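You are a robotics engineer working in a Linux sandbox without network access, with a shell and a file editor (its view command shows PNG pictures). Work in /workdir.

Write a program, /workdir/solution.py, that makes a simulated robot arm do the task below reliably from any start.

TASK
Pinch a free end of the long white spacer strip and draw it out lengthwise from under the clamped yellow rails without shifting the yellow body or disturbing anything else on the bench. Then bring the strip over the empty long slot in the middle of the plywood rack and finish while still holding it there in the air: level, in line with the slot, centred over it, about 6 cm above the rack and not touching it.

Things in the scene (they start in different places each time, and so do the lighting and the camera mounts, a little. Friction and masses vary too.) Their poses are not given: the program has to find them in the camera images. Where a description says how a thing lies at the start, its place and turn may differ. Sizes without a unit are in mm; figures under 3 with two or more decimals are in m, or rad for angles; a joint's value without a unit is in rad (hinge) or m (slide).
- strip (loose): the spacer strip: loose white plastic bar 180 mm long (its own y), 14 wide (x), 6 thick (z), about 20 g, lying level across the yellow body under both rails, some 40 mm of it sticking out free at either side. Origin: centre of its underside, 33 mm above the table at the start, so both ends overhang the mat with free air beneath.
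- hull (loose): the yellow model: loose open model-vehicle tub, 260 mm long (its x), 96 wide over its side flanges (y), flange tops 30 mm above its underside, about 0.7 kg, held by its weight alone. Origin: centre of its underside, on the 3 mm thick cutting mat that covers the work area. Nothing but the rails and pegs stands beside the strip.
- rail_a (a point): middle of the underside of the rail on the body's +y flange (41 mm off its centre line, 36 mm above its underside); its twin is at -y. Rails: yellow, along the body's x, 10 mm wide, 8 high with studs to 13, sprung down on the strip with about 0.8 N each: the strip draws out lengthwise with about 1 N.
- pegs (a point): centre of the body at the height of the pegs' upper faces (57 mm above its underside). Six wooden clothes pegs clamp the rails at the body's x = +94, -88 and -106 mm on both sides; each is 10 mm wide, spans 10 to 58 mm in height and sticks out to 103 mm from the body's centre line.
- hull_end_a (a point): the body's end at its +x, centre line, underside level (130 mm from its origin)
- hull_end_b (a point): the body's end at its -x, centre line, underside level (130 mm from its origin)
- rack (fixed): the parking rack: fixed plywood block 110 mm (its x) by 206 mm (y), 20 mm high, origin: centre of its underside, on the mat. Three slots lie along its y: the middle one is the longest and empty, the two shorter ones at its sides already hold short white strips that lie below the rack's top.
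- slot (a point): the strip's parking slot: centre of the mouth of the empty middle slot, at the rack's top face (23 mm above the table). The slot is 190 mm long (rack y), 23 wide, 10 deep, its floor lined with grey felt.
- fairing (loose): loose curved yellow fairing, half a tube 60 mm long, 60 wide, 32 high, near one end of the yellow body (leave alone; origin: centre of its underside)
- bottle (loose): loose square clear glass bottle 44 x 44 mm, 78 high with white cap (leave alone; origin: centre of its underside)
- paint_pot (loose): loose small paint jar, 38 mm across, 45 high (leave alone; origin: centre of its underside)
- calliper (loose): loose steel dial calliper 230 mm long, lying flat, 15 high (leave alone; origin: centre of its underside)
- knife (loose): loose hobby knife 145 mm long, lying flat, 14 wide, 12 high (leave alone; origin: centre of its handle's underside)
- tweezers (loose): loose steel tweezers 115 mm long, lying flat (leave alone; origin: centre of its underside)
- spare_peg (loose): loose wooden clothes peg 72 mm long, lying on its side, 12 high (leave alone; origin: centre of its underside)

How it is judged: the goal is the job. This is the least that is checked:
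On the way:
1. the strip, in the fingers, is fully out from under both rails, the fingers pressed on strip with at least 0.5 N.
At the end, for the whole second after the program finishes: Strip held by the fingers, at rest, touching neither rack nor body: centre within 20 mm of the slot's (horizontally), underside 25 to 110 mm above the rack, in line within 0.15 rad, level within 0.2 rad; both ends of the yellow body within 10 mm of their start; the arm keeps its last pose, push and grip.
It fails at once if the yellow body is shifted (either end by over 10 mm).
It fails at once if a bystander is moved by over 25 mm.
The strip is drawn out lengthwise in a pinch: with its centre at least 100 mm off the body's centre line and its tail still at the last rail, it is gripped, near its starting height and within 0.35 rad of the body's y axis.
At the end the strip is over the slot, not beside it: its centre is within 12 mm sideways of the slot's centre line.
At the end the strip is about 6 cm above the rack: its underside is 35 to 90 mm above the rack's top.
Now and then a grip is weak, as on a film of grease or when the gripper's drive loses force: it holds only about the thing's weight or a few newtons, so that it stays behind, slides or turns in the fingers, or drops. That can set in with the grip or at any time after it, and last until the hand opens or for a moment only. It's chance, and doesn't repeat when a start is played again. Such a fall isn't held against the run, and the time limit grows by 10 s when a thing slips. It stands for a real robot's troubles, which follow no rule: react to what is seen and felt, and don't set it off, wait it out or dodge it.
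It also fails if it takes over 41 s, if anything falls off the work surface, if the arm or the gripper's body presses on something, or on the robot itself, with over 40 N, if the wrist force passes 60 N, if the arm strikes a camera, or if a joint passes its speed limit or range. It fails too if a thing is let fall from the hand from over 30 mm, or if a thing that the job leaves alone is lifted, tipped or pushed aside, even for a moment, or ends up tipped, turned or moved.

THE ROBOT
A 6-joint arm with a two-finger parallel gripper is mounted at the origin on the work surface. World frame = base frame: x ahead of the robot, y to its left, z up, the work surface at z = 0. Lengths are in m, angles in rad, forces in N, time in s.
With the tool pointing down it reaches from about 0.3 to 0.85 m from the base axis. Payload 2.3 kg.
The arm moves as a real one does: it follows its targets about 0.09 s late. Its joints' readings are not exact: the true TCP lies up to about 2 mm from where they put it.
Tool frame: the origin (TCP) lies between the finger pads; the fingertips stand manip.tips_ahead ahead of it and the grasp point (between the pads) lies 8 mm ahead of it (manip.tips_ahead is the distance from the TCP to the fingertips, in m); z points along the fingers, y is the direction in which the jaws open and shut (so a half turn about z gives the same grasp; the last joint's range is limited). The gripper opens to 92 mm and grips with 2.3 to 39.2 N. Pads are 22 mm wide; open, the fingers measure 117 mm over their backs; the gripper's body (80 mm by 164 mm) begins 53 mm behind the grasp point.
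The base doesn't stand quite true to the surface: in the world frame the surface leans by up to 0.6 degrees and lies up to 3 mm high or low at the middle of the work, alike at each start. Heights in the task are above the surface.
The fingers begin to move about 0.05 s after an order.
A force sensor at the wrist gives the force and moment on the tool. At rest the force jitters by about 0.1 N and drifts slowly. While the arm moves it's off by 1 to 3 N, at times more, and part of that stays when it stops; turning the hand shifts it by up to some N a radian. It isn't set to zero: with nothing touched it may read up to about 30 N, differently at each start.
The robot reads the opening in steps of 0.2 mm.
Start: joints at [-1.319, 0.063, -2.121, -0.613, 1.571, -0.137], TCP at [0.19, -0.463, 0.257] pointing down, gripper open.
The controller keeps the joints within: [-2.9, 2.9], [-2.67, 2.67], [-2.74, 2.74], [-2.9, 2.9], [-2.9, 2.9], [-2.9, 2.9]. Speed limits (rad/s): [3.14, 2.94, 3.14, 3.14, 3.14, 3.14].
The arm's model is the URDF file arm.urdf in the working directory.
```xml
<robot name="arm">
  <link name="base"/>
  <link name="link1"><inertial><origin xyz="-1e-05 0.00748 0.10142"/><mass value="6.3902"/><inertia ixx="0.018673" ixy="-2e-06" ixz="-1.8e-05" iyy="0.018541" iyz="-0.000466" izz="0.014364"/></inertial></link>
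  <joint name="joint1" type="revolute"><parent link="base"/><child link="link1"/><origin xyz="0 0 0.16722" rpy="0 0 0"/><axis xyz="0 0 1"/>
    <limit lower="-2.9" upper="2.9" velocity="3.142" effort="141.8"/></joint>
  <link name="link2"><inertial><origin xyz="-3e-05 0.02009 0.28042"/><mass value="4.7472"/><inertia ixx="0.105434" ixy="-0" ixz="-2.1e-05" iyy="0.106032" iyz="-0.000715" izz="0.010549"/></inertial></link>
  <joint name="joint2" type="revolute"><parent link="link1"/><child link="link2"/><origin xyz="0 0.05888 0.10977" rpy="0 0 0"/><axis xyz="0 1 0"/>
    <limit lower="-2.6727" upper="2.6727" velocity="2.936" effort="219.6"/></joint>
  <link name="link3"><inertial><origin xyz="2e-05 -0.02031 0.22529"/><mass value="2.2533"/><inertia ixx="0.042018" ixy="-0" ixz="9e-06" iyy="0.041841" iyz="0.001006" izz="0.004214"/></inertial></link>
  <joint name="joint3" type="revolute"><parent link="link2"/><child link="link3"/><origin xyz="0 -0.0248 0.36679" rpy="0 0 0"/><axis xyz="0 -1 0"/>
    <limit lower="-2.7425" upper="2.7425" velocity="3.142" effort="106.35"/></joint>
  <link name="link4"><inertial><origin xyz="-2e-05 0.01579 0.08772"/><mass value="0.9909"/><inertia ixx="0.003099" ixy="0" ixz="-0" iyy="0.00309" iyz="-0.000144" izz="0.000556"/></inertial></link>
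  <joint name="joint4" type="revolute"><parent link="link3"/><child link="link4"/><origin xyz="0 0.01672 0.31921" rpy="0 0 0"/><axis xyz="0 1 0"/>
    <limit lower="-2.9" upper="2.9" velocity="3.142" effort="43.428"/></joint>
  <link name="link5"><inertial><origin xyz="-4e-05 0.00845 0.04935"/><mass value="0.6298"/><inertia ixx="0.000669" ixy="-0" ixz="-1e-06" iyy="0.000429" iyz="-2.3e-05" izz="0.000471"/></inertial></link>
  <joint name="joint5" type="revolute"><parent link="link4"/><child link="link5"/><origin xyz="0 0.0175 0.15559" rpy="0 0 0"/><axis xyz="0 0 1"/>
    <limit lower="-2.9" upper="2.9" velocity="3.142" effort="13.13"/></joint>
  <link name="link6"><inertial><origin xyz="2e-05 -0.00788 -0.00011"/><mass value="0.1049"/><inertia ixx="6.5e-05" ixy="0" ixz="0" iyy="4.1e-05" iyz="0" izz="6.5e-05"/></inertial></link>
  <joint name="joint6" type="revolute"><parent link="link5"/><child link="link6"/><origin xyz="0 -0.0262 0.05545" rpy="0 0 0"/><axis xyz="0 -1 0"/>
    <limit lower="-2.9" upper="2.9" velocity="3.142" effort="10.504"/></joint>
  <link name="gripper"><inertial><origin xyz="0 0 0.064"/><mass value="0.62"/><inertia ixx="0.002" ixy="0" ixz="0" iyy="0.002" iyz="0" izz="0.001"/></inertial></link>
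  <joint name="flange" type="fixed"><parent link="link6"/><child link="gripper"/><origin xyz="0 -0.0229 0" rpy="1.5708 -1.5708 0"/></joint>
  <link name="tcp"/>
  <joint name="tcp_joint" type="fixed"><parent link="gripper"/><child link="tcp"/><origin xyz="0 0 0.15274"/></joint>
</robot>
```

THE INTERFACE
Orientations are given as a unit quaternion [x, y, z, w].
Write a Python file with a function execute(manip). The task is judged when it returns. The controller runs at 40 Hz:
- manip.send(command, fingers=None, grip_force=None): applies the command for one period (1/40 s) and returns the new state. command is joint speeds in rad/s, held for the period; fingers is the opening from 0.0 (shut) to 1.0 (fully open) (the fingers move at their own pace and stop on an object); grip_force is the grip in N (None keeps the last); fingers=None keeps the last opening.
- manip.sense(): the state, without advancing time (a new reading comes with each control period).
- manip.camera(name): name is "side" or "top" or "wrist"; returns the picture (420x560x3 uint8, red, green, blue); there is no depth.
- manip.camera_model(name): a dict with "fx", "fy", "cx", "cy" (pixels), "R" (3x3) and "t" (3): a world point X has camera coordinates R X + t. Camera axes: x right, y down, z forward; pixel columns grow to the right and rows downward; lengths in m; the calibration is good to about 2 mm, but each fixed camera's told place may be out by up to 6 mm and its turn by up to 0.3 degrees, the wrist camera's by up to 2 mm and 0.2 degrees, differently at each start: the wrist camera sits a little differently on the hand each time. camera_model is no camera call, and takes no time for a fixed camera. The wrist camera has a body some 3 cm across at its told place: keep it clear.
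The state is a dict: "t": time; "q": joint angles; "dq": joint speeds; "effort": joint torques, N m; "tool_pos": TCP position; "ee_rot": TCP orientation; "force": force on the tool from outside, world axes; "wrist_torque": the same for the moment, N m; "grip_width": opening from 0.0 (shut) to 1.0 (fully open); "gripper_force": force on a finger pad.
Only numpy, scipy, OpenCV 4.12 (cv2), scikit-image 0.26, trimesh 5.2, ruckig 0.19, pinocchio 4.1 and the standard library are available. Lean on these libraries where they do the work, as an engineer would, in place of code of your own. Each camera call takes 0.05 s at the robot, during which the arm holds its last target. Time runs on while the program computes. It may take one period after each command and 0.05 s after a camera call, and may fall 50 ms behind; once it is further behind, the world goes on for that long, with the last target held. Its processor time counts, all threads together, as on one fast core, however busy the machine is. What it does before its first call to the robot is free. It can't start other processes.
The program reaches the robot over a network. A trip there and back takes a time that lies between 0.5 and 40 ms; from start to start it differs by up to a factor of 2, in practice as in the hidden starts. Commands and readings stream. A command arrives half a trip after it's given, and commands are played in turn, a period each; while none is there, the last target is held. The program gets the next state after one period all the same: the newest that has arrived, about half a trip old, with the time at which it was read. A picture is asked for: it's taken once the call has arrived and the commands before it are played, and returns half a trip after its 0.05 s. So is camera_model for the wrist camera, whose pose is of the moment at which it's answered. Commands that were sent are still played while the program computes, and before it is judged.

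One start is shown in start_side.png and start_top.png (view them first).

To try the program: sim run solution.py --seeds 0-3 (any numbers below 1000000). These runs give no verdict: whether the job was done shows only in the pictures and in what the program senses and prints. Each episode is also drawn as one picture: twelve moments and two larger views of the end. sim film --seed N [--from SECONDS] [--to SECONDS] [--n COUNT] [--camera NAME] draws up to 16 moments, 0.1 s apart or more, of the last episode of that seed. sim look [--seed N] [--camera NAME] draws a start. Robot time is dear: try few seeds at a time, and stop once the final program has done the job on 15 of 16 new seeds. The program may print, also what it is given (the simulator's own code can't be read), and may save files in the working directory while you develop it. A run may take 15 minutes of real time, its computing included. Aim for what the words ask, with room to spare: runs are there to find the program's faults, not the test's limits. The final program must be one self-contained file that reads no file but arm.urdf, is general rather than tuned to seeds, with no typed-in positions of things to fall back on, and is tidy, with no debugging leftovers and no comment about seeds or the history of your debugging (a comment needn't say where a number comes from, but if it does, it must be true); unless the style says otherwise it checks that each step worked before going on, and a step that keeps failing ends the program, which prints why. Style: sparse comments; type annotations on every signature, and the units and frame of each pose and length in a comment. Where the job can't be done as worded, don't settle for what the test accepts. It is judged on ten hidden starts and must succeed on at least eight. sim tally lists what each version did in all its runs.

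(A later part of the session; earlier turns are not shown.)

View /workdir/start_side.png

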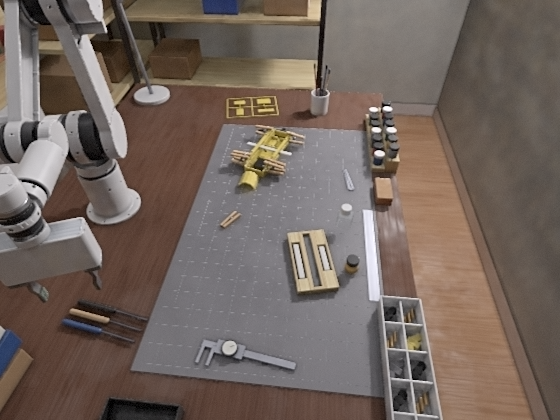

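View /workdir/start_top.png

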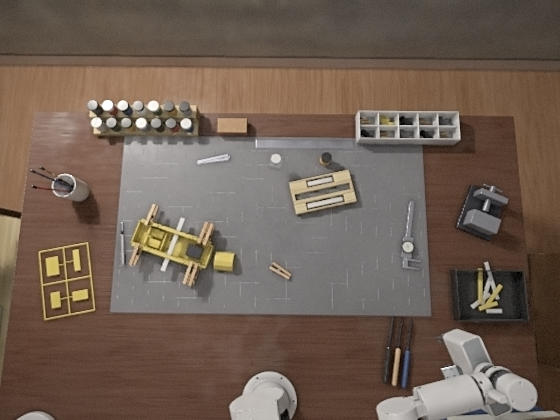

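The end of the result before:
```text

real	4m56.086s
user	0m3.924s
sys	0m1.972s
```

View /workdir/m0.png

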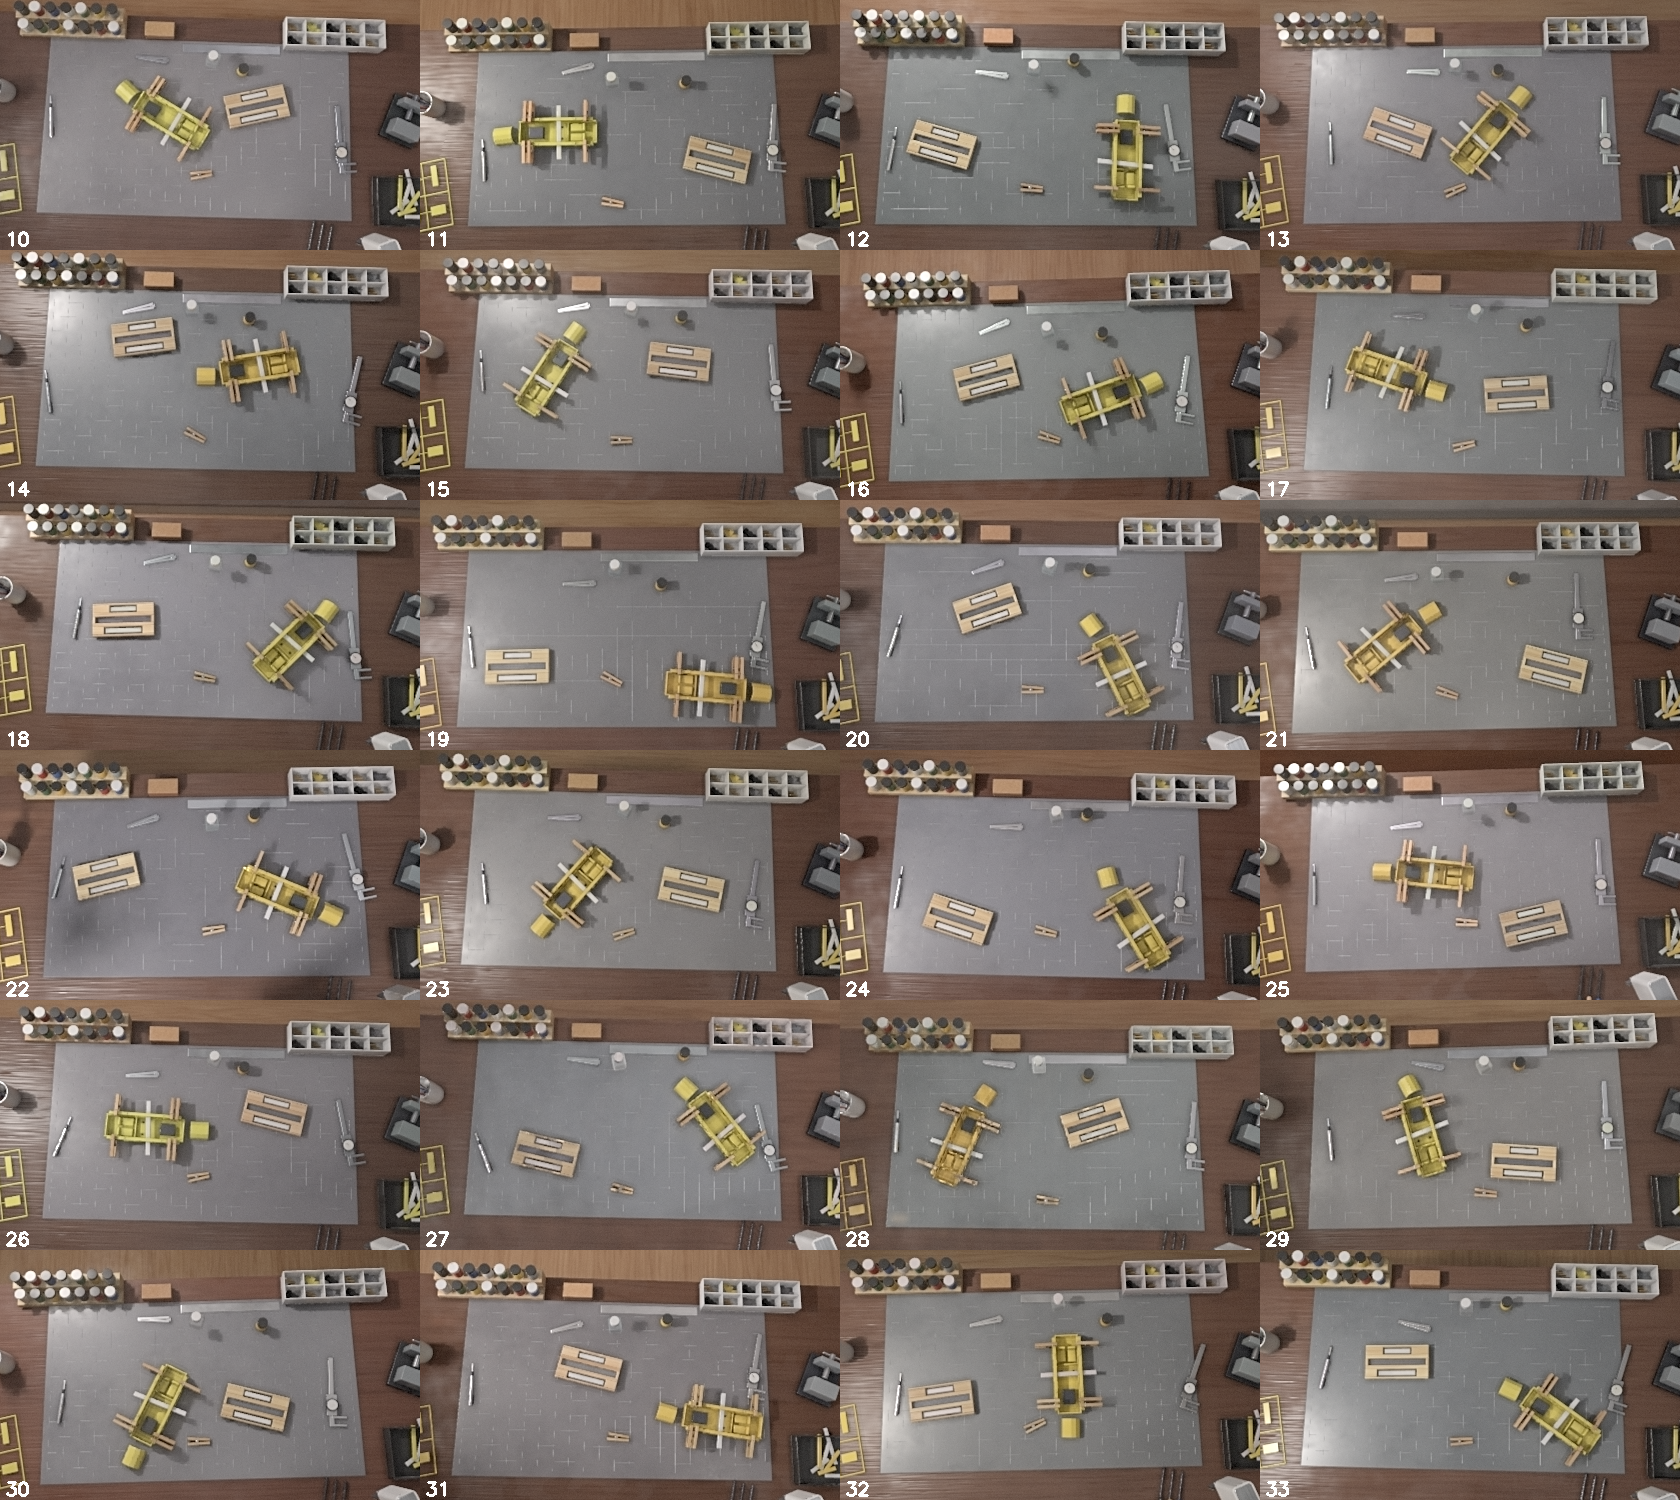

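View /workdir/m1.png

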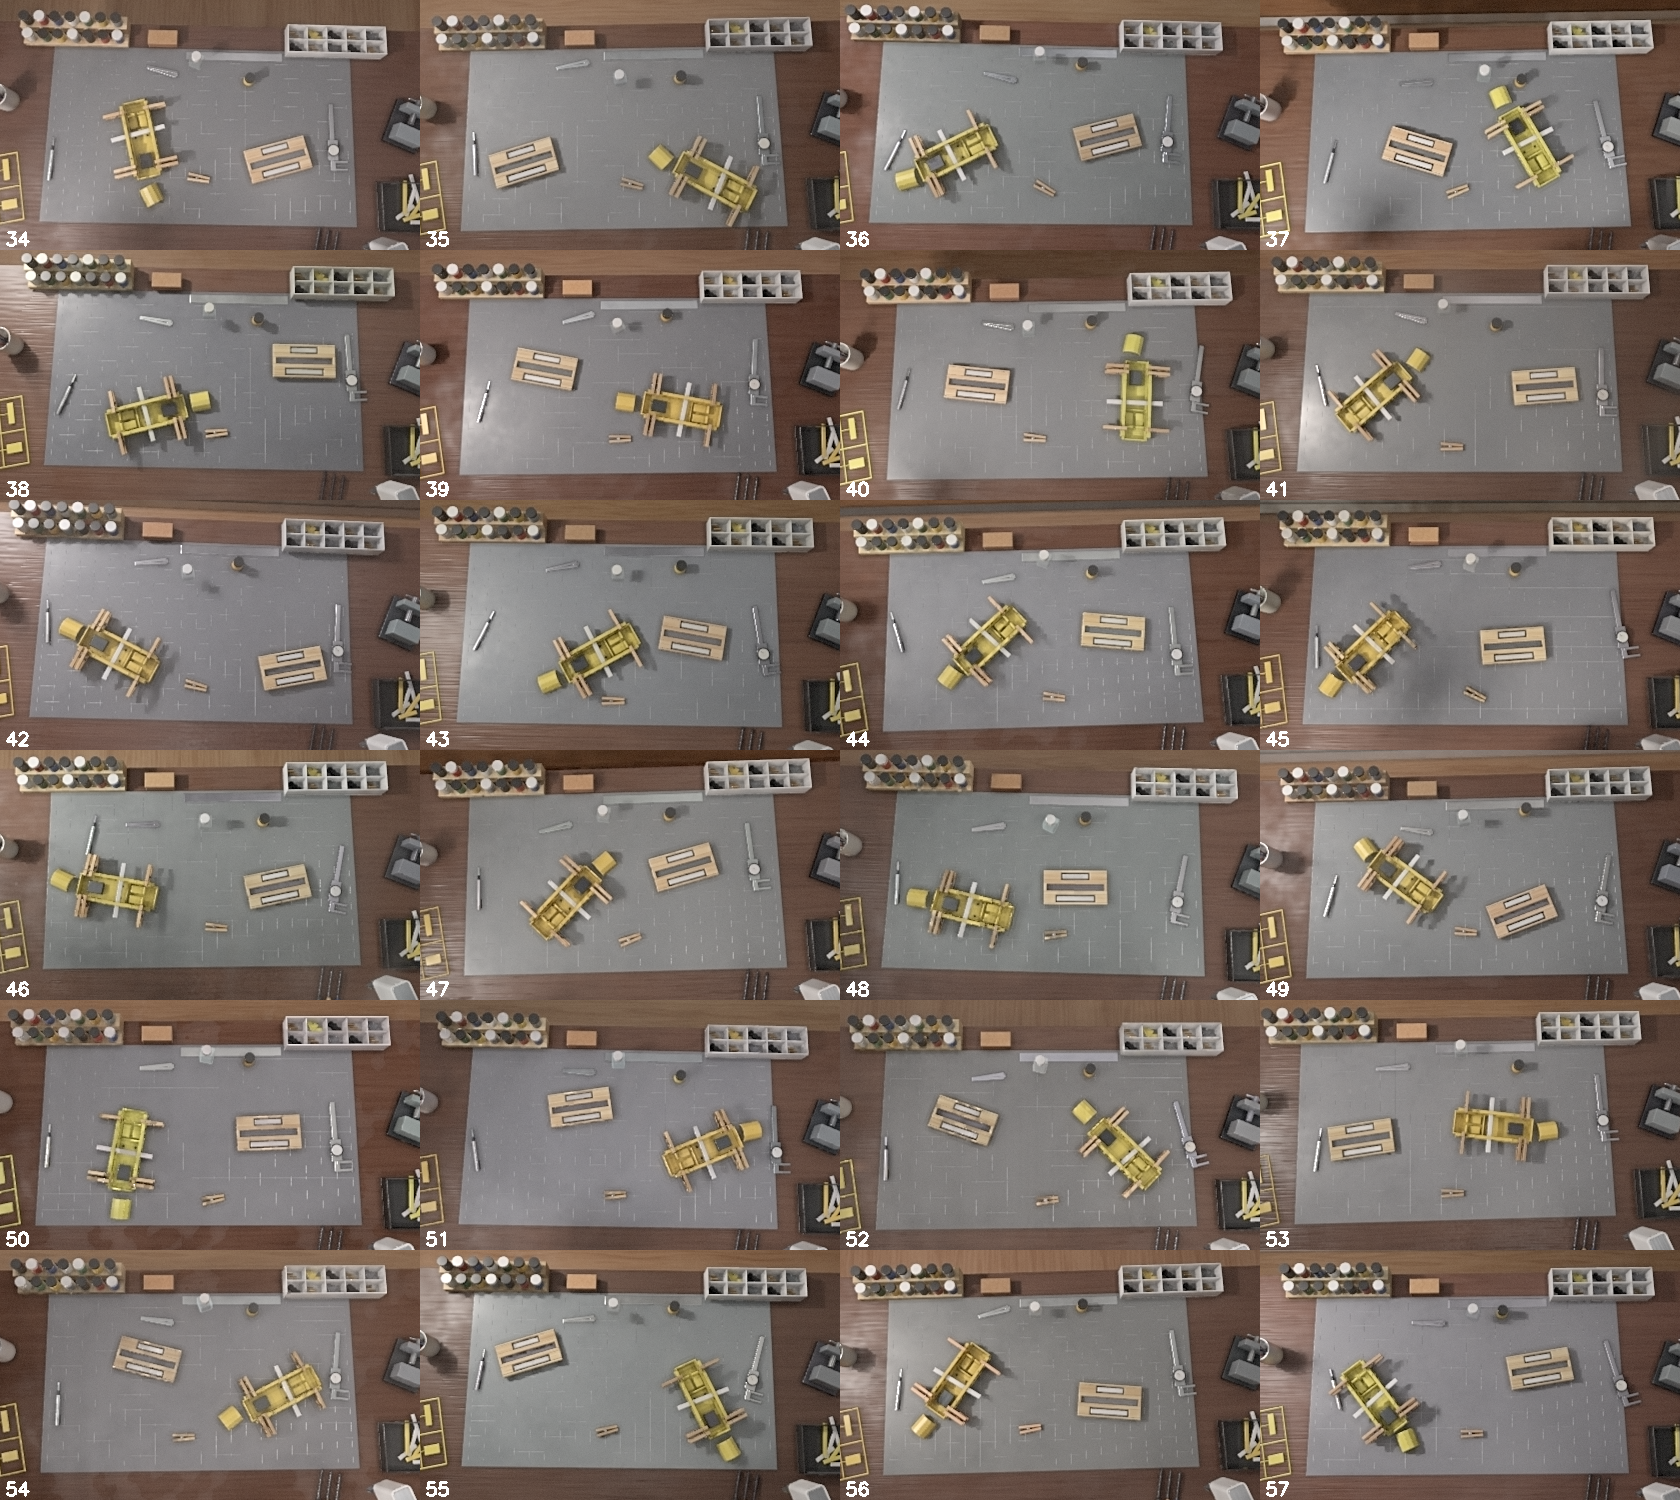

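```bash
cd /workdir; cat > dev/vis.py <<'E'
from __future__ import annotations
from dataclasses import dataclass
import cv2, numpy as np
from scipy.spatial.transform import Rotation
cv2.setNumThreads(1)
Array=np.ndarray
@dataclass(frozen=True)
class Pose:
    pos: Array
    yaw: float
    pitch: float = 0.0
    @property
    def rot(self): return Rotation.from_euler("ZY", [self.yaw, -self.pitch]).as_matrix()
    def at(self,x=0.,y=0.,z=0.): return self.pos+self.rot@[x,y,z]
@dataclass
class View:
    image: Array
    proj: Array
    def rectify(self, layer, plane, half, step):
        cols,rows=(2*round(h/step)+1 for h in half)
        basis=np.eye(4); basis[:3,:3]=plane.rot; basis[:3,3]=plane.pos
        grid=np.array([[step,0,-step*(cols//2)],[0,step,-step*(rows//2)],[0,0,0],[0,0,1]])
        return cv2.warpPerspective(layer,self.proj@basis@grid,(cols,rows),flags=cv2.INTER_LINEAR|cv2.WARP_INVERSE_MAP,borderMode=cv2.BORDER_REPLICATE)
def make_view(im,m):
    K=np.array([[m['fx'],0,m['cx']],[0,m['fy'],m['cy']],[0,0,1]])
    return View(im.astype(np.float32),K@np.c_[m['R'],m['t']])
def yellowness(v):
    im=cv2.GaussianBlur(v.image,(0,0),0.7)
    return (im[...,1]-im[...,2])/(im[...,1]+im[...,2]+20)
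def blue(v): return cv2.GaussianBlur(v.image[...,2],(0,0),0.7)
HULL=((0.15,0.11),[(0,0,.26,.096,1.0),(.094,0,.012,.206,.35),(-.097,0,.028,.206,.35),(0,0,.26,.096,1.0),(0,0,.014,.096,0.5)])
RACK=((0.118,0.07),[(0,0,.206,.11,1.0),(0,0,.19,.023,0),(0,.035,.11,.02,0),(0,-.035,.11,.02,0)])
STRIP=((0.10,0.016),[(0,0,.18,.014,1.0)])
def paint(shape,step):
    half,boxes=shape
    xs,ys=(step*np.arange(-round(h/step),round(h/step)+1) for h in half)
    out=np.zeros((len(ys),len(xs)),np.float32)
    for x,y,l,w,val in boxes:
        cover=np.outer(np.clip((w/2-abs(ys-y))/step+.5,0,1),np.clip((l/2-abs(xs-x))/step+.5,0,1))
        out+=cover*(val-out)
    return out
def search(view,layer,shape,centre,radius,yaws,step):
    t=paint(shape,step); best=(-1,None)
    for yaw in yaws:
        pl=Pose(centre,yaw)
        s=cv2.matchTemplate(view.rectify(layer,pl,(shape[0][0]+radius,shape[0][1]+radius),step),t,cv2.TM_CCOEFF_NORMED)
        _,sc,_,(c,r)=cv2.minMaxLoc(s)
        if sc>best[0]: best=(sc,Pose(pl.at((c-(s.shape[1]-1)/2)*step,(r-(s.shape[0]-1)/2)*step),yaw))
    return best
E
cat > dev/t_top.py <<'E'
import sys; sys.path.insert(0,'dev')
from vis import *
import pickle,glob,time
m=pickle.load(open(sorted(glob.glob('data/probe*'))[0],'rb'))['top'][1]
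outs=[]
def box(im,v,p,l,w,c):
    P=np.array([np.r_[p.at(a*l/2,b*w/2),1] for a,b in((1,1),(1,-1),(-1,-1),(-1,1))])@v.proj.T
    pts=(P[:,:2]/P[:,2:]); 
    if im is not None: cv2.polylines(im,[(pts*16).astype(np.int32)],True,c,1,cv2.LINE_AA,4)
    return pts
for s in range(10,58):
    im=cv2.imread(f'data/looks/top_{s}.png'); v=make_view(im[...,::-1],m); t0=time.time()
    y=yellowness(v)
    sh,h=search(v,y,HULL,np.array([.53,0,.03]),.42,np.arange(0,2*np.pi,.1),.005)
    sh,h=search(v,y,HULL,h.pos,.012,h.yaw+np.arange(-.1,.1,.02),.002)
    y2=y.copy(); cv2.fillConvexPoly(y2,box(None,v,h,.28,.12,0).astype(np.int32),float(np.median(y)))
    sr,r=search(v,y2,RACK,np.array([.53,0,.023]),.42,np.arange(0,np.pi,.1),.005)
    sr,r=search(v,y,RACK,r.pos,.012,r.yaw+np.arange(-.1,.1,.02),.002)
    ss,st=search(v,blue(v),STRIP,np.r_[h.pos[:2],.039],.04,h.yaw+np.pi/2+np.arange(-.1,.1,.02),.002)
    loc=h.rot.T@(st.pos-h.pos)
    print(s,'%.2f %.2f %.2f'%(sh,sr,ss),'R %.2f'%np.hypot(*h.pos[:2]),'strip in hull',np.round(loc[:2]*1000),'%.2f'%(st.yaw-h.yaw-np.pi/2),'rack',r.pos.round(2),'%.2f s'%(time.time()-t0))
    box(im,v,h,.26,.096,(0,0,255));box(im,v,r,.206,.11,(255,0,0));box(im,v,st,.18,.014,(0,255,0))
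    outs.append(im[110:330,110:450])
cv2.imwrite('m.png',np.vstack([np.hstack(outs[i:i+6]) for i in range(0,48,6)]))
E
python3 dev/t_top.py
```

View /workdir/m.png

```text
10 0.82 0.74 0.76 R 0.61 strip in hull [14.  2.] 0.02 rack [ 0.65 -0.18  0.02] 0.43 s
11 0.83 0.72 0.77 R 0.60 strip in hull [-0.  2.] 0.02 rack [ 0.46 -0.31  0.02] 0.37 s
12 0.83 0.67 0.75 R 0.53 strip in hull [ 9. -9.] -0.08 rack [0.52 0.33 0.02] 0.40 s
13 0.83 0.76 0.75 R 0.54 strip in hull [18. -5.] -0.06 rack [0.56 0.21 0.02] 0.38 s
14 0.84 0.71 0.74 R 0.64 strip in hull [ 0. -6.] 0.02 rack [0.72 0.2  0.02] 0.33 s
15 0.82 0.75 0.71 R 0.63 strip in hull [14.  2.] 0.00 rack [ 0.63 -0.19  0.02] 0.36 s
16 0.82 0.74 0.77 R 0.53 strip in hull [10. -7.] -0.06 rack [0.58 0.18 0.02] 0.37 s
17 0.77 0.75 0.72 R 0.65 strip in hull [-16.   3.] -0.04 rack [ 0.52 -0.18  0.02] 0.32 s
18 0.82 0.72 0.71 R 0.58 strip in hull [-11.  -7.] 0.08 rack [0.61 0.26 0.02] 0.34 s
19 0.80 0.76 0.81 R 0.46 strip in hull [10.  6.] -0.02 rack [0.45 0.34 0.02] 0.33 s
20 0.87 0.72 0.78 R 0.49 strip in hull [-2.  0.] -0.02 rack [0.65 0.18 0.02] 0.42 s
21 0.82 0.72 0.71 R 0.57 strip in hull [ 4. -6.] 0.08 rack [ 0.43 -0.3   0.02] 0.42 s
22 0.84 0.71 0.76 R 0.58 strip in hull [2. 6.] -0.02 rack [0.59 0.32 0.02] 0.35 s
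23 0.83 0.73 0.70 R 0.58 strip in hull [-4.  0.] -0.08 rack [ 0.53 -0.23  0.02] 0.30 s
24 0.84 0.76 0.74 R 0.51 strip in hull [ 8. -1.] 0.08 rack [0.44 0.28 0.02] 0.32 s
25 0.82 0.75 0.68 R 0.60 strip in hull [-12.   4.] -0.02 rack [ 0.42 -0.23  0.02] 0.32 s
26 0.84 0.75 0.74 R 0.61 strip in hull [-8. -3.] 0.08 rack [ 0.62 -0.24  0.02] 0.35 s
27 0.83 0.78 0.74 R 0.65 strip in hull [14. -3.] 0.06 rack [0.49 0.26 0.02] 0.36 s
28 0.85 0.73 0.71 R 0.59 strip in hull [-10.   1.] 0.06 rack [ 0.59 -0.17  0.02] 0.32 s
29 0.81 0.72 0.76 R 0.57 strip in hull [-8. -0.] 0.06 rack [ 0.46 -0.2   0.02] 0.32 s
30 0.87 0.74 0.72 R 0.51 strip in hull [2. 0.] 0.06 rack [ 0.47 -0.17  0.02] 0.33 s
31 0.84 0.74 0.81 R 0.53 strip in hull [-6.  2.] 0.02 rack [0.61 0.11 0.02] 0.33 s
32 0.83 0.74 0.70 R 0.59 strip in hull [-2.  4.] 0.04 rack [0.51 0.33 0.02] 0.34 s
33 0.83 0.69 0.76 R 0.53 strip in hull [-2. -6.] -0.06 rack [0.64 0.22 0.02] 0.38 s
34 0.84 0.77 0.72 R 0.58 strip in hull [16.  9.] 0.04 rack [ 0.47 -0.25  0.02] 0.34 s
35 0.80 0.71 0.75 R 0.49 strip in hull [10.  3.] 0.06 rack [0.47 0.32 0.02] 0.49 s
36 0.76 0.74 0.69 R 0.57 strip in hull [-16.   1.] 0.04 rack [ 0.54 -0.22  0.02] 0.59 s
37 0.84 0.68 0.75 R 0.56 strip in hull [-12.  -2.] -0.04 rack [0.5  0.15 0.02] 0.60 s
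38 0.84 0.71 0.73 R 0.49 strip in hull [ 0. -8.] 0.04 rack [ 0.62 -0.34  0.02] 0.54 s
39 0.87 0.74 0.82 R 0.50 strip in hull [2. 2.] -0.04 rack [0.61 0.26 0.02] 0.52 s
40 0.85 0.72 0.74 R 0.58 strip in hull [ 8. -8.] 0.04 rack [0.56 0.21 0.02] 0.58 s
41 0.81 0.72 0.72 R 0.59 strip in hull [ 4. -0.] -0.04 rack [ 0.54 -0.27  0.02] 0.55 s
42 0.80 0.73 0.77 R 0.57 strip in hull [-2. -0.] 0.02 rack [ 0.44 -0.29  0.02] 0.55 s
43 0.84 0.75 0.65 R 0.50 strip in hull [-4. 10.] -0.04 rack [ 0.54 -0.23  0.02] 0.55 s
44 0.83 0.75 0.72 R 0.57 strip in hull [2. 6.] 0.06 rack [ 0.56 -0.24  0.02] 0.61 s
45 0.83 0.72 0.72 R 0.60 strip in hull [2. 4.] 0.02 rack [ 0.51 -0.17  0.02] 0.56 s
46 0.82 0.75 0.76 R 0.60 strip in hull [6. 6.] 0.04 rack [ 0.54 -0.25  0.02] 0.52 s
47 0.82 0.72 0.69 R 0.53 strip in hull [-10.   2.] 0.02 rack [ 0.61 -0.21  0.02] 0.57 s
48 0.80 0.72 0.80 R 0.53 strip in hull [-10.  -6.] 0.00 rack [ 0.54 -0.11  0.02] 0.58 s
49 0.78 0.73 0.77 R 0.60 strip in hull [-20.   2.] -0.02 rack [ 0.46 -0.19  0.02] 0.56 s
50 0.85 0.75 0.70 R 0.56 strip in hull [-8.  6.] -0.04 rack [ 0.55 -0.22  0.02] 0.54 s
51 0.84 0.75 0.74 R 0.56 strip in hull [2. 6.] -0.06 rack [0.65 0.14 0.02] 0.62 s
52 0.83 0.72 0.76 R 0.55 strip in hull [18.  3.] -0.06 rack [0.61 0.26 0.02] 0.62 s
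53 0.84 0.72 0.75 R 0.59 strip in hull [ 6. -2.] 0.02 rack [0.54 0.33 0.02] 0.61 s
54 0.84 0.74 0.76 R 0.58 strip in hull [14.  1.] -0.06 rack [0.64 0.19 0.02] 0.48 s
55 0.85 0.72 0.73 R 0.57 strip in hull [0. 2.] -0.08 rack [0.67 0.31 0.02] 0.38 s
56 0.81 0.74 0.70 R 0.63 strip in hull [-8. -2.] 0.04 rack [ 0.49 -0.22  0.02] 0.31 s
57 0.81 0.73 0.67 R 0.59 strip in hull [-4. -0.] 0.08 rack [ 0.6  -0.26  0.02] 0.34 s
```

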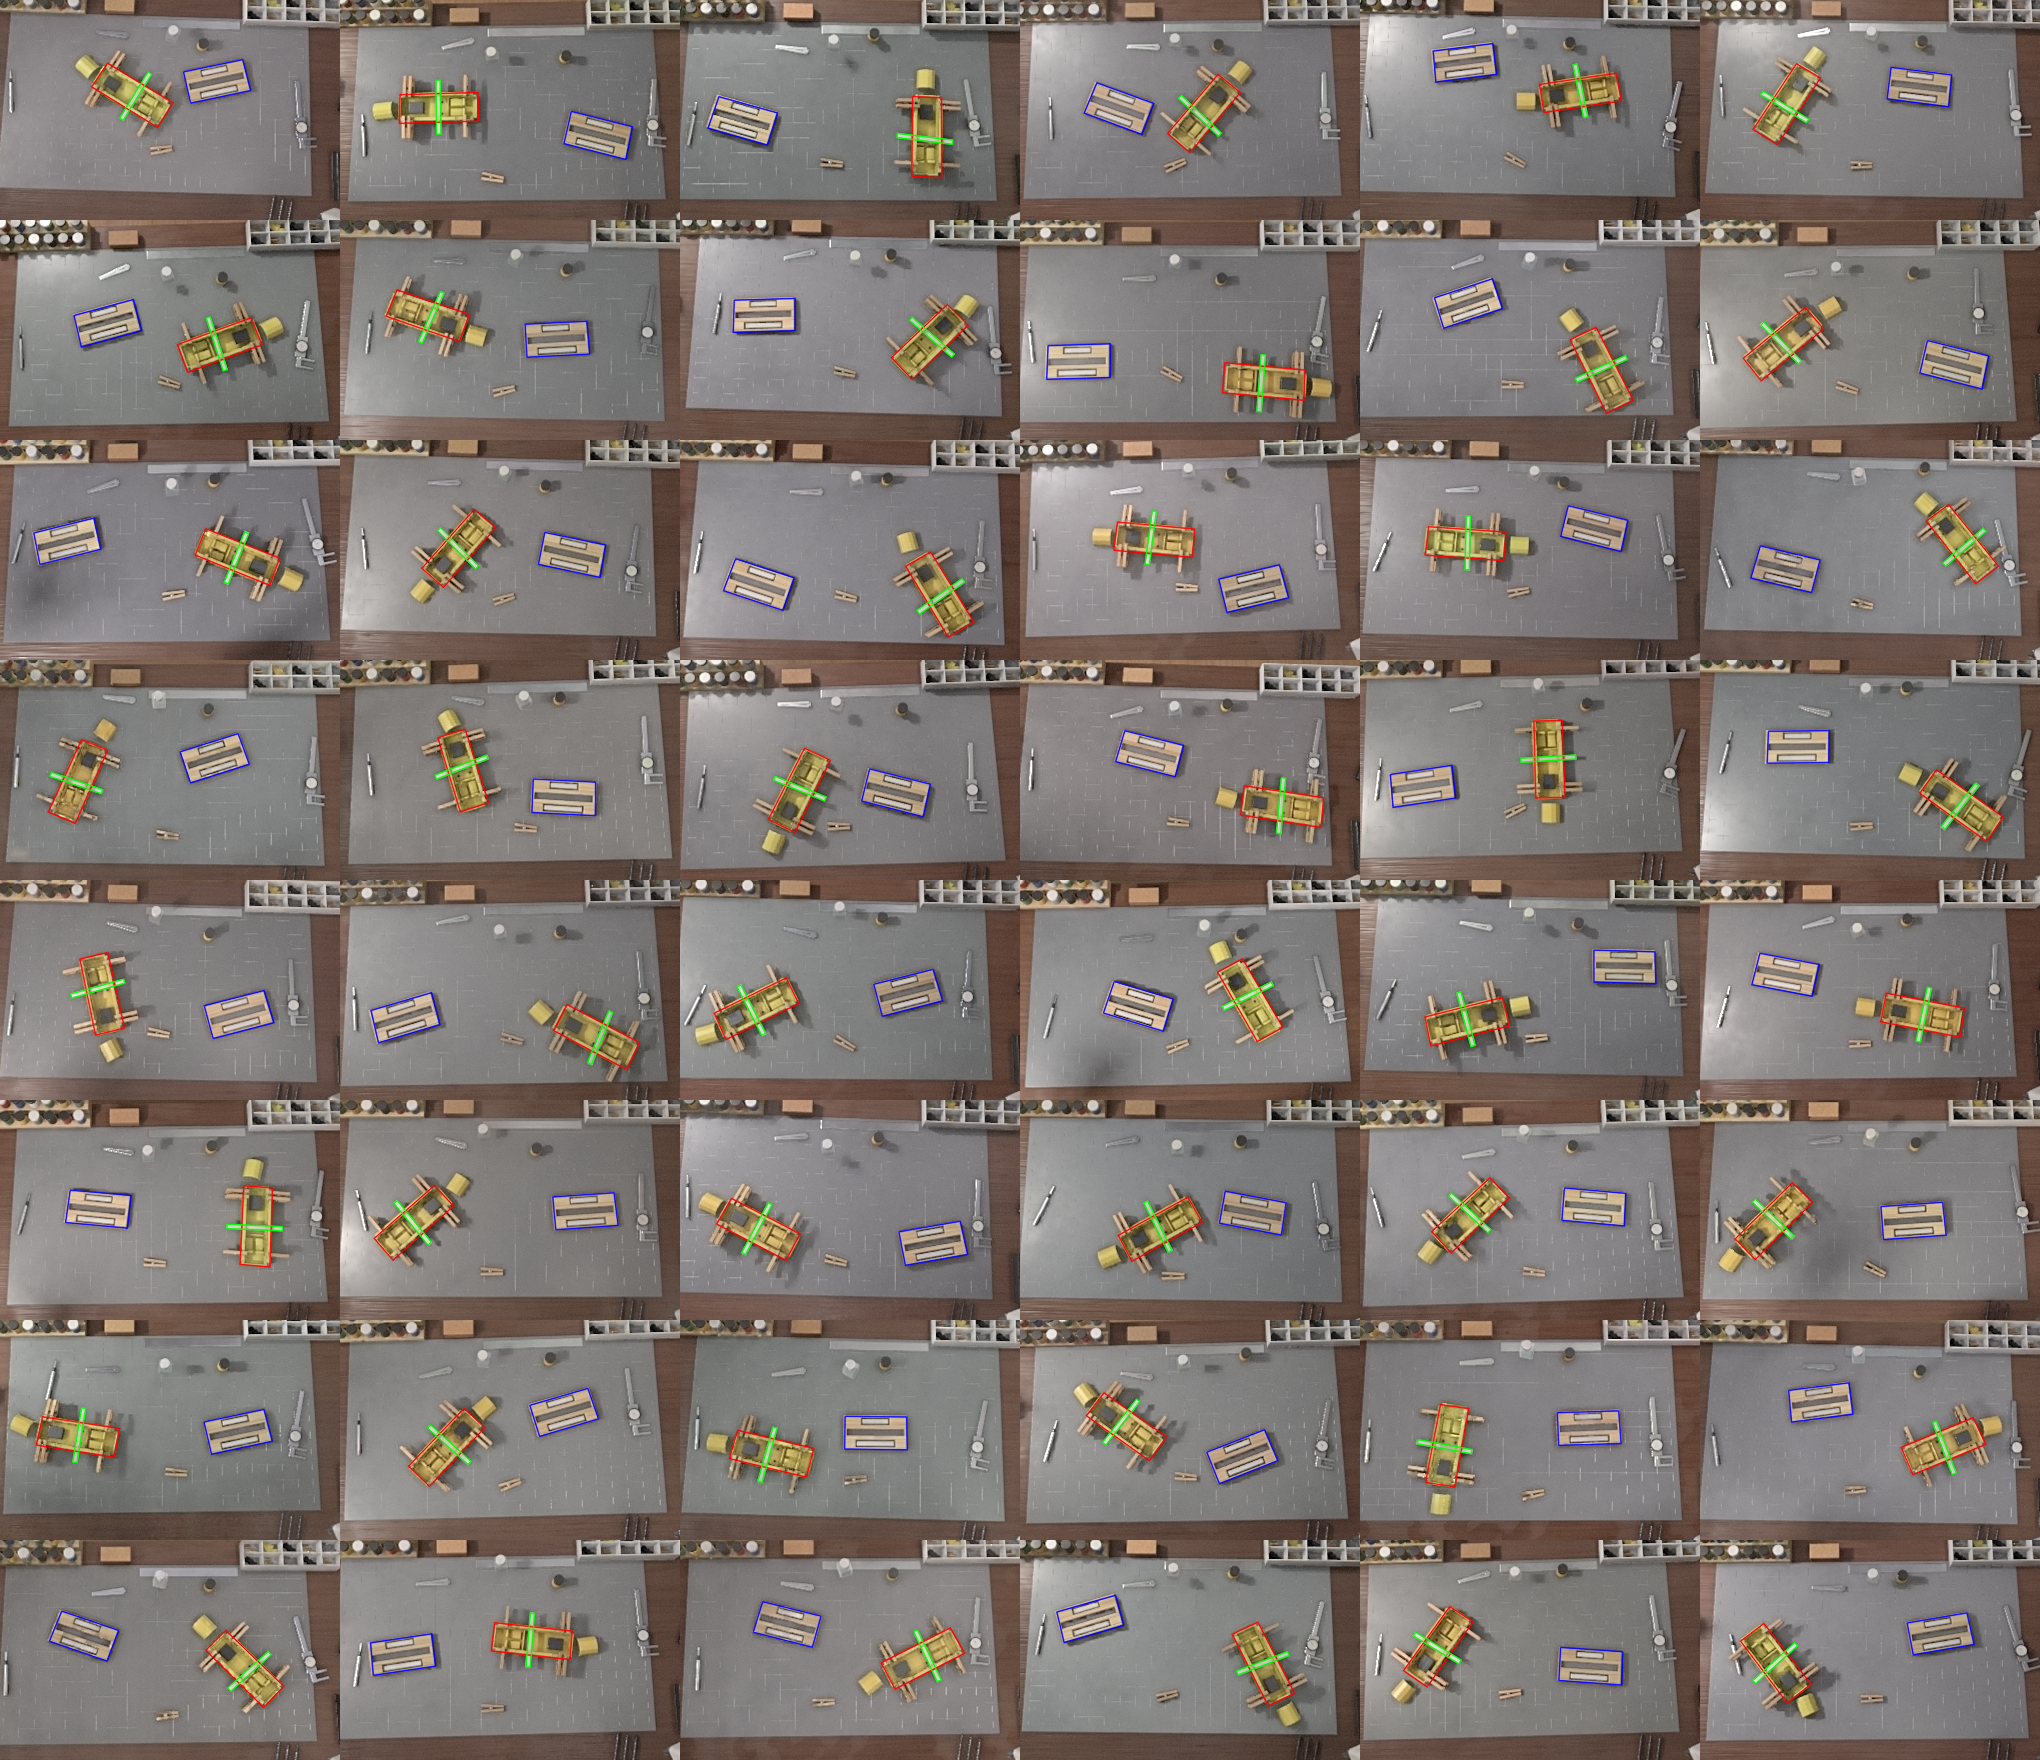

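```bash
cd /workdir; cat > dev/mot.py <<'E'
import numpy as np, pinocchio as pin
from vis import *
DT=1/40
DOWN=np.diag([1.,-1,-1])
model=pin.buildModelFromUrdf('arm.urdf'); data=model.createData(); TCP=model.getFrameId('tcp')
def wrap(a): return (a+np.pi)%(2*np.pi)-np.pi
def ik(hand,q):
    goal=pin.SE3(hand.rot@DOWN,hand.at(z=.008)); q=q.copy()
    for _ in range(40):
        J=pin.computeFrameJacobian(model,data,q,TCP,pin.LOCAL)
        pin.framesForwardKinematics(model,data,q)
        e=pin.log6(data.oMf[TCP].actInv(goal)).vector
        if np.linalg.norm(e)<1e-6: return q
        s=np.linalg.solve(J.T@J+1e-6*np.eye(6),J.T@e); q+=s*min(1,.4/abs(s).max())
    return None
def seed(h):
    a=np.arctan2(h.pos[1],h.pos[0]); return np.array([a,.3,-2.1,-.83,np.pi/2,wrap(a-h.yaw)])
if __name__=='__main__':
    np.set_printoptions(precision=2,suppress=True)
    for z in (.014,.036,.11,.2):
      for r in (.3,.32,.34,.36,.38,.45,.6,.75,.8,.84,.87):
        h=Pose(np.array([r,0,z]),0.); print(z,r,ik(h,seed(h)))
E
cd /workdir; PYTHONPATH=dev python3 dev/mot.py
```

```text
Traceback (most recent call last):
  File "/workdir/dev/mot.py", line 1, in <module>
    import numpy as np, pinocchio as pin
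ModuleNotFoundError: No module named 'pinocchio'
```

```bash
cd /workdir; echo $PYTHONPATH; python3 dev/mot.py
```

```text
0.014 0.3 [-0.23  1.21 -2.89 -2.54  1.57 -0.23]
0.014 0.32 [-0.22  1.06 -2.84 -2.32  1.57 -0.22]
0.014 0.34 [-0.2   0.95 -2.78 -2.16  1.57 -0.2 ]
0.014 0.36 [-0.19  0.88 -2.72 -2.03  1.57 -0.19]
0.014 0.38 [-0.18  0.83 -2.66 -1.92  1.57 -0.18]
0.014 0.45 [-0.15  0.76 -2.44 -1.63  1.57 -0.15]
0.014 0.6 [-0.11  0.84 -1.94 -1.21  1.57 -0.11]
0.014 0.75 [-0.09  1.05 -1.34 -0.82  1.57 -0.09]
0.014 0.8 [-0.09  1.16 -1.08 -0.67  1.57 -0.09]
0.014 0.84 [-0.08  1.27 -0.83 -0.53  1.57 -0.08]
0.014 0.87 [-0.08  1.39 -0.57 -0.39  1.57 -0.08]
0.036 0.3 [-0.23  1.05 -2.93 -2.41  1.57 -0.23]
0.036 0.32 [-0.22  0.9  -2.86 -2.19  1.57 -0.22]
0.036 0.34 [-0.2   0.8  -2.8  -2.03  1.57 -0.2 ]
0.036 0.36 [-0.19  0.74 -2.74 -1.91  1.57 -0.19]
0.036 0.38 [-0.18  0.71 -2.67 -1.81  1.57 -0.18]
0.036 0.45 [-0.15  0.67 -2.45 -1.55  1.57 -0.15]
0.036 0.6 [-0.11  0.78 -1.95 -1.16  1.57 -0.11]
0.036 0.75 [-0.09  1.01 -1.35 -0.79  1.57 -0.09]
0.036 0.8 [-0.09  1.12 -1.09 -0.64  1.57 -0.09]
0.036 0.84 [-0.08  1.23 -0.84 -0.5   1.57 -0.08]
0.036 0.87 [-0.08  1.35 -0.58 -0.36  1.57 -0.08]
0.11 0.3 [-0.23  0.17 -2.91 -1.51  1.57 -0.23]
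0.11 0.32 [-0.22  0.19 -2.85 -1.47  1.57 -0.22]
0.11 0.34 [-0.2   0.21 -2.79 -1.43  1.57 -0.2 ]
0.11 0.36 [-0.19  0.23 -2.73 -1.39  1.57 -0.19]
0.11 0.38 [-0.18  0.26 -2.67 -1.35  1.57 -0.18]
0.11 0.45 [-0.15  0.36 -2.45 -1.23  1.57 -0.15]
0.11 0.6 [-0.11  0.59 -1.95 -0.97  1.57 -0.11]
0.11 0.75 [-0.09  0.87 -1.34 -0.65  1.57 -0.09]
0.11 0.8 [-0.09  1.   -1.09 -0.51  1.57 -0.09]
0.11 0.84 [-0.08  1.12 -0.83 -0.38  1.57 -0.08]
0.11 0.87 [-0.08  1.24 -0.58 -0.24  1.57 -0.08]
0.2 0.3 [-0.23 -0.5  -2.71 -0.63  1.57 -0.23]
0.2 0.32 [-0.22 -0.4  -2.67 -0.7   1.57 -0.22]
0.2 0.34 [-0.2  -0.31 -2.63 -0.74  1.57 -0.2 ]
0.2 0.36 [-0.19 -0.23 -2.58 -0.78  1.57 -0.19]
0.2 0.38 [-0.18 -0.16 -2.53 -0.8   1.57 -0.18]
0.2 0.45 [-0.15  0.04 -2.35 -0.82  1.57 -0.15]
0.2 0.6 [-0.11  0.39 -1.88 -0.7   1.57 -0.11]
0.2 0.75 [-0.09  0.74 -1.27 -0.45  1.57 -0.09]
0.2 0.8 [-0.09  0.88 -1.01 -0.32  1.57 -0.09]
0.2 0.84 [-0.08  1.02 -0.74 -0.19  1.57 -0.08]
0.2 0.87 [-0.08  1.17 -0.44 -0.04  1.57 -0.08]
```

```bash
cd /workdir; cat > dev/collect.py <<'E'
import sys; sys.path.insert(0,'/workdir/dev')
from mot import *
import pickle,time
class Arm:
    def __init__(s,m):
        s.m=m; s.st=m.sense(); s.q=s.st['q'].copy(); s.log=[]; s.pics=[]
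        R=Rotation.from_quat(s.st['ee_rot']).as_matrix()
        s.hand=Pose(s.st['tool_pos']+.008*R[:,2],np.arctan2(R[1,0],R[0,0]))
    def step(s,q,**k):
        s.st=s.m.send((q-s.q)/DT,**k); s.q=q; s.log.append((s.st,q))
    def move(s,h,T,joint=False):
        a=s.hand; n=int(T/DT); q0=s.q; q1=ik(h,seed(h))
        for u in np.arange(1,n+1)/n:
            u=u**3*(10-15*u+6*u*u)
            s.step(q0+u*(q1-q0) if joint else ik(Pose(a.pos+u*(h.pos-a.pos),a.yaw+u*wrap(h.yaw-a.yaw),a.pitch+u*(h.pitch-a.pitch)),s.q))
        s.hand=h
    def wait(s,T,**k):
        for _ in range(int(T/DT)): s.step(s.q,**k)
    def pic(s,tag,cam='wrist',w=.2):
        s.wait(w); im=s.m.camera(cam); mo=s.m.camera_model(cam); s.pics.append((tag,im,mo,s.m.sense(),s.hand.pos,s.hand.yaw,s.hand.pitch))
        print(tag,'t=%.2f'%s.st['t'],'err',np.round(1000*(s.st['tool_pos']-s.hand.at(z=.008)),1),'F',s.st['force'].round(2),'w %.1f'%(92*s.st['grip_width']),'gf %.1f'%s.st['gripper_force'])
        return make_view(im,mo)
def execute(m):
    A=Arm(m); v=A.pic('top','top',0); A.pic('side','side',0); y=yellowness(v)
    sh,h=search(v,y,HULL,np.array([.53,0,.03]),.42,np.arange(0,2*np.pi,.1),.005)
    sh,h=search(v,y,HULL,h.pos,.012,h.yaw+np.arange(-.1,.1,.02),.002)
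    sr,r=search(v,y,RACK,np.array([.53,0,.023]),.42,np.arange(0,np.pi,.1),.005)
    ss,st=search(v,blue(v),STRIP,np.r_[h.pos[:2],.039],.04,h.yaw+np.pi/2+np.arange(-.1,.1,.02),.002)
    print(h,r,st)
    az=np.arctan2(r.pos[1],r.pos[0]); ry=r.yaw+np.pi/2
    if abs(wrap(ry-az))>np.pi/2: ry+=np.pi
    A.move(Pose(Pose(r.pos,ry).at(-.03,0,.15),ry),2,True); w=A.pic('rack')
    sr,r2=search(w,yellowness(w),RACK,r.pos,.025,r.yaw+np.arange(-.1,.1,.01),.001); print(sr,r2)
    yaw=min((st.yaw,st.yaw+np.pi),key=lambda a:abs(np.hypot(*Pose(st.pos,a).at(-.23)[:2])-.55))
    st=Pose(st.pos,yaw)
    flip=FLIP=abs(wrap(np.arctan2(st.pos[1],st.pos[0])-yaw))>2.4
    hy=yaw+np.pi*flip; S=Pose(st.pos,hy); print('flip',flip)
    A.move(Pose(S.at(-.015,.04,.11),hy),2,True); w=A.pic('s1')
    s1=search(w,blue(w),STRIP,st.pos,.025,st.yaw+np.arange(-.06,.06,.005),.0007); print(s1)
    A.move(Pose(S.at(-.015,-.04,.11),hy),.7); w=A.pic('s2')
    s2=search(w,blue(w),STRIP,st.pos,.025,st.yaw+np.arange(-.06,.06,.005),.0007); print(s2)
    st=Pose((s1[1].pos+s2[1].pos)/2-[0,0,.003],(s1[1].yaw+s2[1].yaw)/2); hy=st.yaw+np.pi*flip
    A.wait(DT,fingers=.4)
    A.move(Pose(st.at(-.075,0,.045),hy),.8); A.pic('hover')
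    A.move(Pose(st.at(-.075,0,.002),hy),.7); A.pic('open')
    A.wait(.6,fingers=0,grip_force=20); A.pic('shut')
    for k in range(1,5):
        A.move(Pose(st.at(-.075-.04*k,0,.002),hy),.7); A.pic(f'pull{k}')
    A.move(Pose(st.at(-.235,0,.08),hy),.8); A.pic('lift')
    fy=min((r2.yaw,r2.yaw+np.pi),key=lambda a:abs(wrap(a-az)-wrap(hy-np.arctan2(st.pos[1],st.pos[0]))))
    A.move(Pose(Pose(r2.pos,fy).at(.075 if flip else -.075,0,.09),fy),2.2,True); A.pic('over')
    A.move(Pose(Pose(r2.pos,fy).at(.075 if flip else -.075,0,.065),fy),.5); A.pic('end'); A.pic('etop','top',0); A.pic('eside','side',0)
    pickle.dump((A.pics,A.log),open(f'data/col_{h.pos[0]:.3f}_{h.pos[1]:.3f}.pkl','wb'))
E
sim run dev/collect.py --seeds 15,54; ls data pics
```

```text
seed 15: ran (18.2 s, 0.38 s of it while the program computed)
  peaks (forces smoothed over 0.04 s; joint_speed as a share of its limit): {'wrist_N': 5.82, 'joint_speed': 0.31}
  printed:
    top t=0.00 err [ 0. -0. -0.] F [-2.19 -1.87  4.34] w 92.0 gf 0.0
    side t=0.00 err [ 0. -0. -0.] F [-2.19 -1.87  4.34] w 92.0 gf 0.0
    Pose(pos=array([0.5558609 , 0.26219118, 0.03      ]), yaw=np.float64(2.6), pitch=0.0) Pose(pos=array([ 0.62271165, -0.17700155,  0.023     ]), yaw=np.float64(1.5), pitch=0.0) Pose(pos=array([0.54372252, 0.26916684, 0.039     ]), yaw=np.float64(4.190796326794896), pitch=0.0)
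    rack t=2.39 err [ 0.4 -0.4  0.8] F [-2.53 -2.29  4.62] w 92.0 gf 0.0
    0.8723403811454773 Pose(pos=array([ 0.62171672, -0.17690093,  0.023     ]), yaw=np.float64(1.47), pitch=0.0)
    flip False
    s1 t=4.75 err [0.8 0.1 0.9] F [-2.32 -2.04  4.31] w 92.0 gf 0.0
    (0.7800113558769226, Pose(pos=array([0.54102291, 0.26587411, 0.039     ]), yaw=np.float64(7.332388980384689), pitch=0.0))
    s2 t=5.77 err [ 0.8 -0.4  0.9] F [-2.67 -2.22  4.41] w 92.0 gf 0.0
    (0.8000296950340271, Pose(pos=array([0.53946029, 0.26596476, 0.039     ]), yaw=np.float64(7.332388980384689), pitch=0.0))
    hover t=6.96 err [0.7 0.7 1. ] F [-2.8  -1.41  4.67] w 36.8 gf 0.0
    open t=7.89 err [1.  0.2 1.4] F [-2.15 -2.85  4.76] w 36.8 gf 0.0
    shut t=8.72 err [1.1 0.2 1.3] F [-3.43 -3.08 10.03] w 13.8 gf 20.0
    pull1 t=9.66 err [ 0.2 -0.4  0.4] F [-3.01 -1.22  7.56] w 13.8 gf 20.0
    pull2 t=10.59 err [ 0.3 -0.5  0.4] F [-2.77 -2.28  5.32] w 13.8 gf 20.0
    pull3 t=11.53 err [ 0.4 -0.4  0.4] F [-2.59 -2.53  4.58] w 13.8 gf 20.0
    pull4 t=12.46 err [ 0.6 -0.5  0.7] F [-2.47 -1.91  4.27] w 13.8 gf 20.0
    lift t=13.52 err [ 0.3 -0.  -0.6] F [-2.63 -2.07  3.55] w 13.8 gf 20.0
    over t=15.97 err [0.4 0.1 0.8] F [-2.29 -2.01  4.44] w 13.8 gf 20.0
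    end t=16.73 err [ 0.1 -0.1 -0.1] F [-2.3 -1.7  4.3] w 13.8 gf 20.0
    etop t=16.73 err [ 0.1 -0.1 -0.1] F [-2.3 -1.7  4.3] w 13.8 gf 20.0
    eside t=16.73 err [ 0.1 -0.1 -0.1] F [-2.3 -1.7  4.3] w 13.8 gf 20.0
seed 54: ran (18.34 s, 0.56 s of it while the program computed)
  peaks (forces smoothed over 0.04 s; joint_speed as a share of its limit): {'wrist_N': 5.91, 'joint_speed': 0.45}
  printed:
    top t=0.00 err [ 0. -0. -0.] F [ -2.45 -14.64   4.57] w 92.0 gf 0.0
    side t=0.00 err [ 0. -0. -0.] F [ -2.45 -14.64   4.57] w 92.0 gf 0.0
    Pose(pos=array([ 0.51378579, -0.27464525,  0.03      ]), yaw=np.float64(5.180000000000001), pitch=0.0) Pose(pos=array([0.63034018, 0.1745189 , 0.023     ]), yaw=np.float64(1.3), pitch=0.0) Pose(pos=array([ 0.51933563, -0.28749824,  0.039     ]), yaw=np.float64(6.6907963267948976), pitch=0.0)
    rack t=2.39 err [0.3 0.  0.3] F [ -2.22 -14.63   4.48] w 92.0 gf 0.0
    0.8912778496742249 Pose(pos=array([0.62696167, 0.17744904, 0.023     ]), yaw=np.float64(1.32), pitch=0.0)
    flip False
    s1 t=4.84 err [ 0.6 -0.7  1.1] F [ -1.92 -14.12   4.64] w 92.0 gf 0.0
    (0.7879018187522888, Pose(pos=array([ 0.51435527, -0.28126157,  0.039     ]), yaw=np.float64(6.6907963267948976), pitch=0.0))
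    s2 t=5.96 err [ 0.2 -0.1  0.8] F [ -1.67 -14.54   4.52] w 92.0 gf 0.0
    (0.8131115436553955, Pose(pos=array([ 0.5139636 , -0.28220851,  0.039     ]), yaw=np.float64(6.6957963267948974), pitch=0.0))
    hover t=7.13 err [ 0.7 -0.4  0.8] F [ -2.24 -14.23   4.75] w 36.8 gf 0.0
    open t=8.06 err [ 0.9 -0.6  1.4] F [ -2.3  -14.3    4.78] w 36.8 gf 0.0
    shut t=8.89 err [ 0.8 -0.9  1.3] F [ -3.2  -13.87  10.28] w 13.8 gf 20.0
    pull1 t=9.82 err [-0.2 -0.7  0.4] F [ -1.22 -13.22   7.48] w 13.8 gf 20.0
    pull2 t=10.75 err [-0.3 -0.8  0.5] F [ -2.04 -14.22   5.05] w 13.8 gf 20.0
    pull3 t=11.68 err [-0.1 -0.8  0.6] F [ -1.47 -14.14   4.53] w 13.8 gf 20.0
    pull4 t=12.62 err [-0.2 -0.9  0.6] F [ -2.06 -14.49   4.33] w 13.8 gf 20.0
    lift t=13.68 err [-0.1  0.1 -0.7] F [ -2.28 -14.31   4.2 ] w 13.8 gf 20.0
    over t=16.12 err [ 0.5 -0.2  0.8] F [ -2.39 -14.26   4.34] w 13.8 gf 20.0
    end t=16.88 err [ 0.2 -0.2  0. ] F [ -2.33 -13.56   4.29] w 13.8 gf 20.0
    etop t=16.88 err [ 0.2 -0.2  0. ] F [ -2.33 -13.56   4.29] w 13.8 gf 20.0
    eside t=16.88 err [ 0.2 -0.2  0. ] F [ -2.33 -13.56   4.29] w 13.8 gf 20.0
seed 15 drawn, picture: /workdir/pics/film_4_15.png
seed 54 drawn, picture: /workdir/pics/film_4_54.png
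2 run
data:
col_0.514_-0.275.pkl
col_0.556_0.262.pkl
looks
probe_1408_1799224043326771613.pkl
probe_1410_1799224043220139404.pkl

pics:
film_4_15.png
film_4_54.png
look_1.png
look_10.png
look_2.png
look_3.png
look_4.png
look_5.png
look_6.png
look_7.png
look_8.png
look_9.png
```

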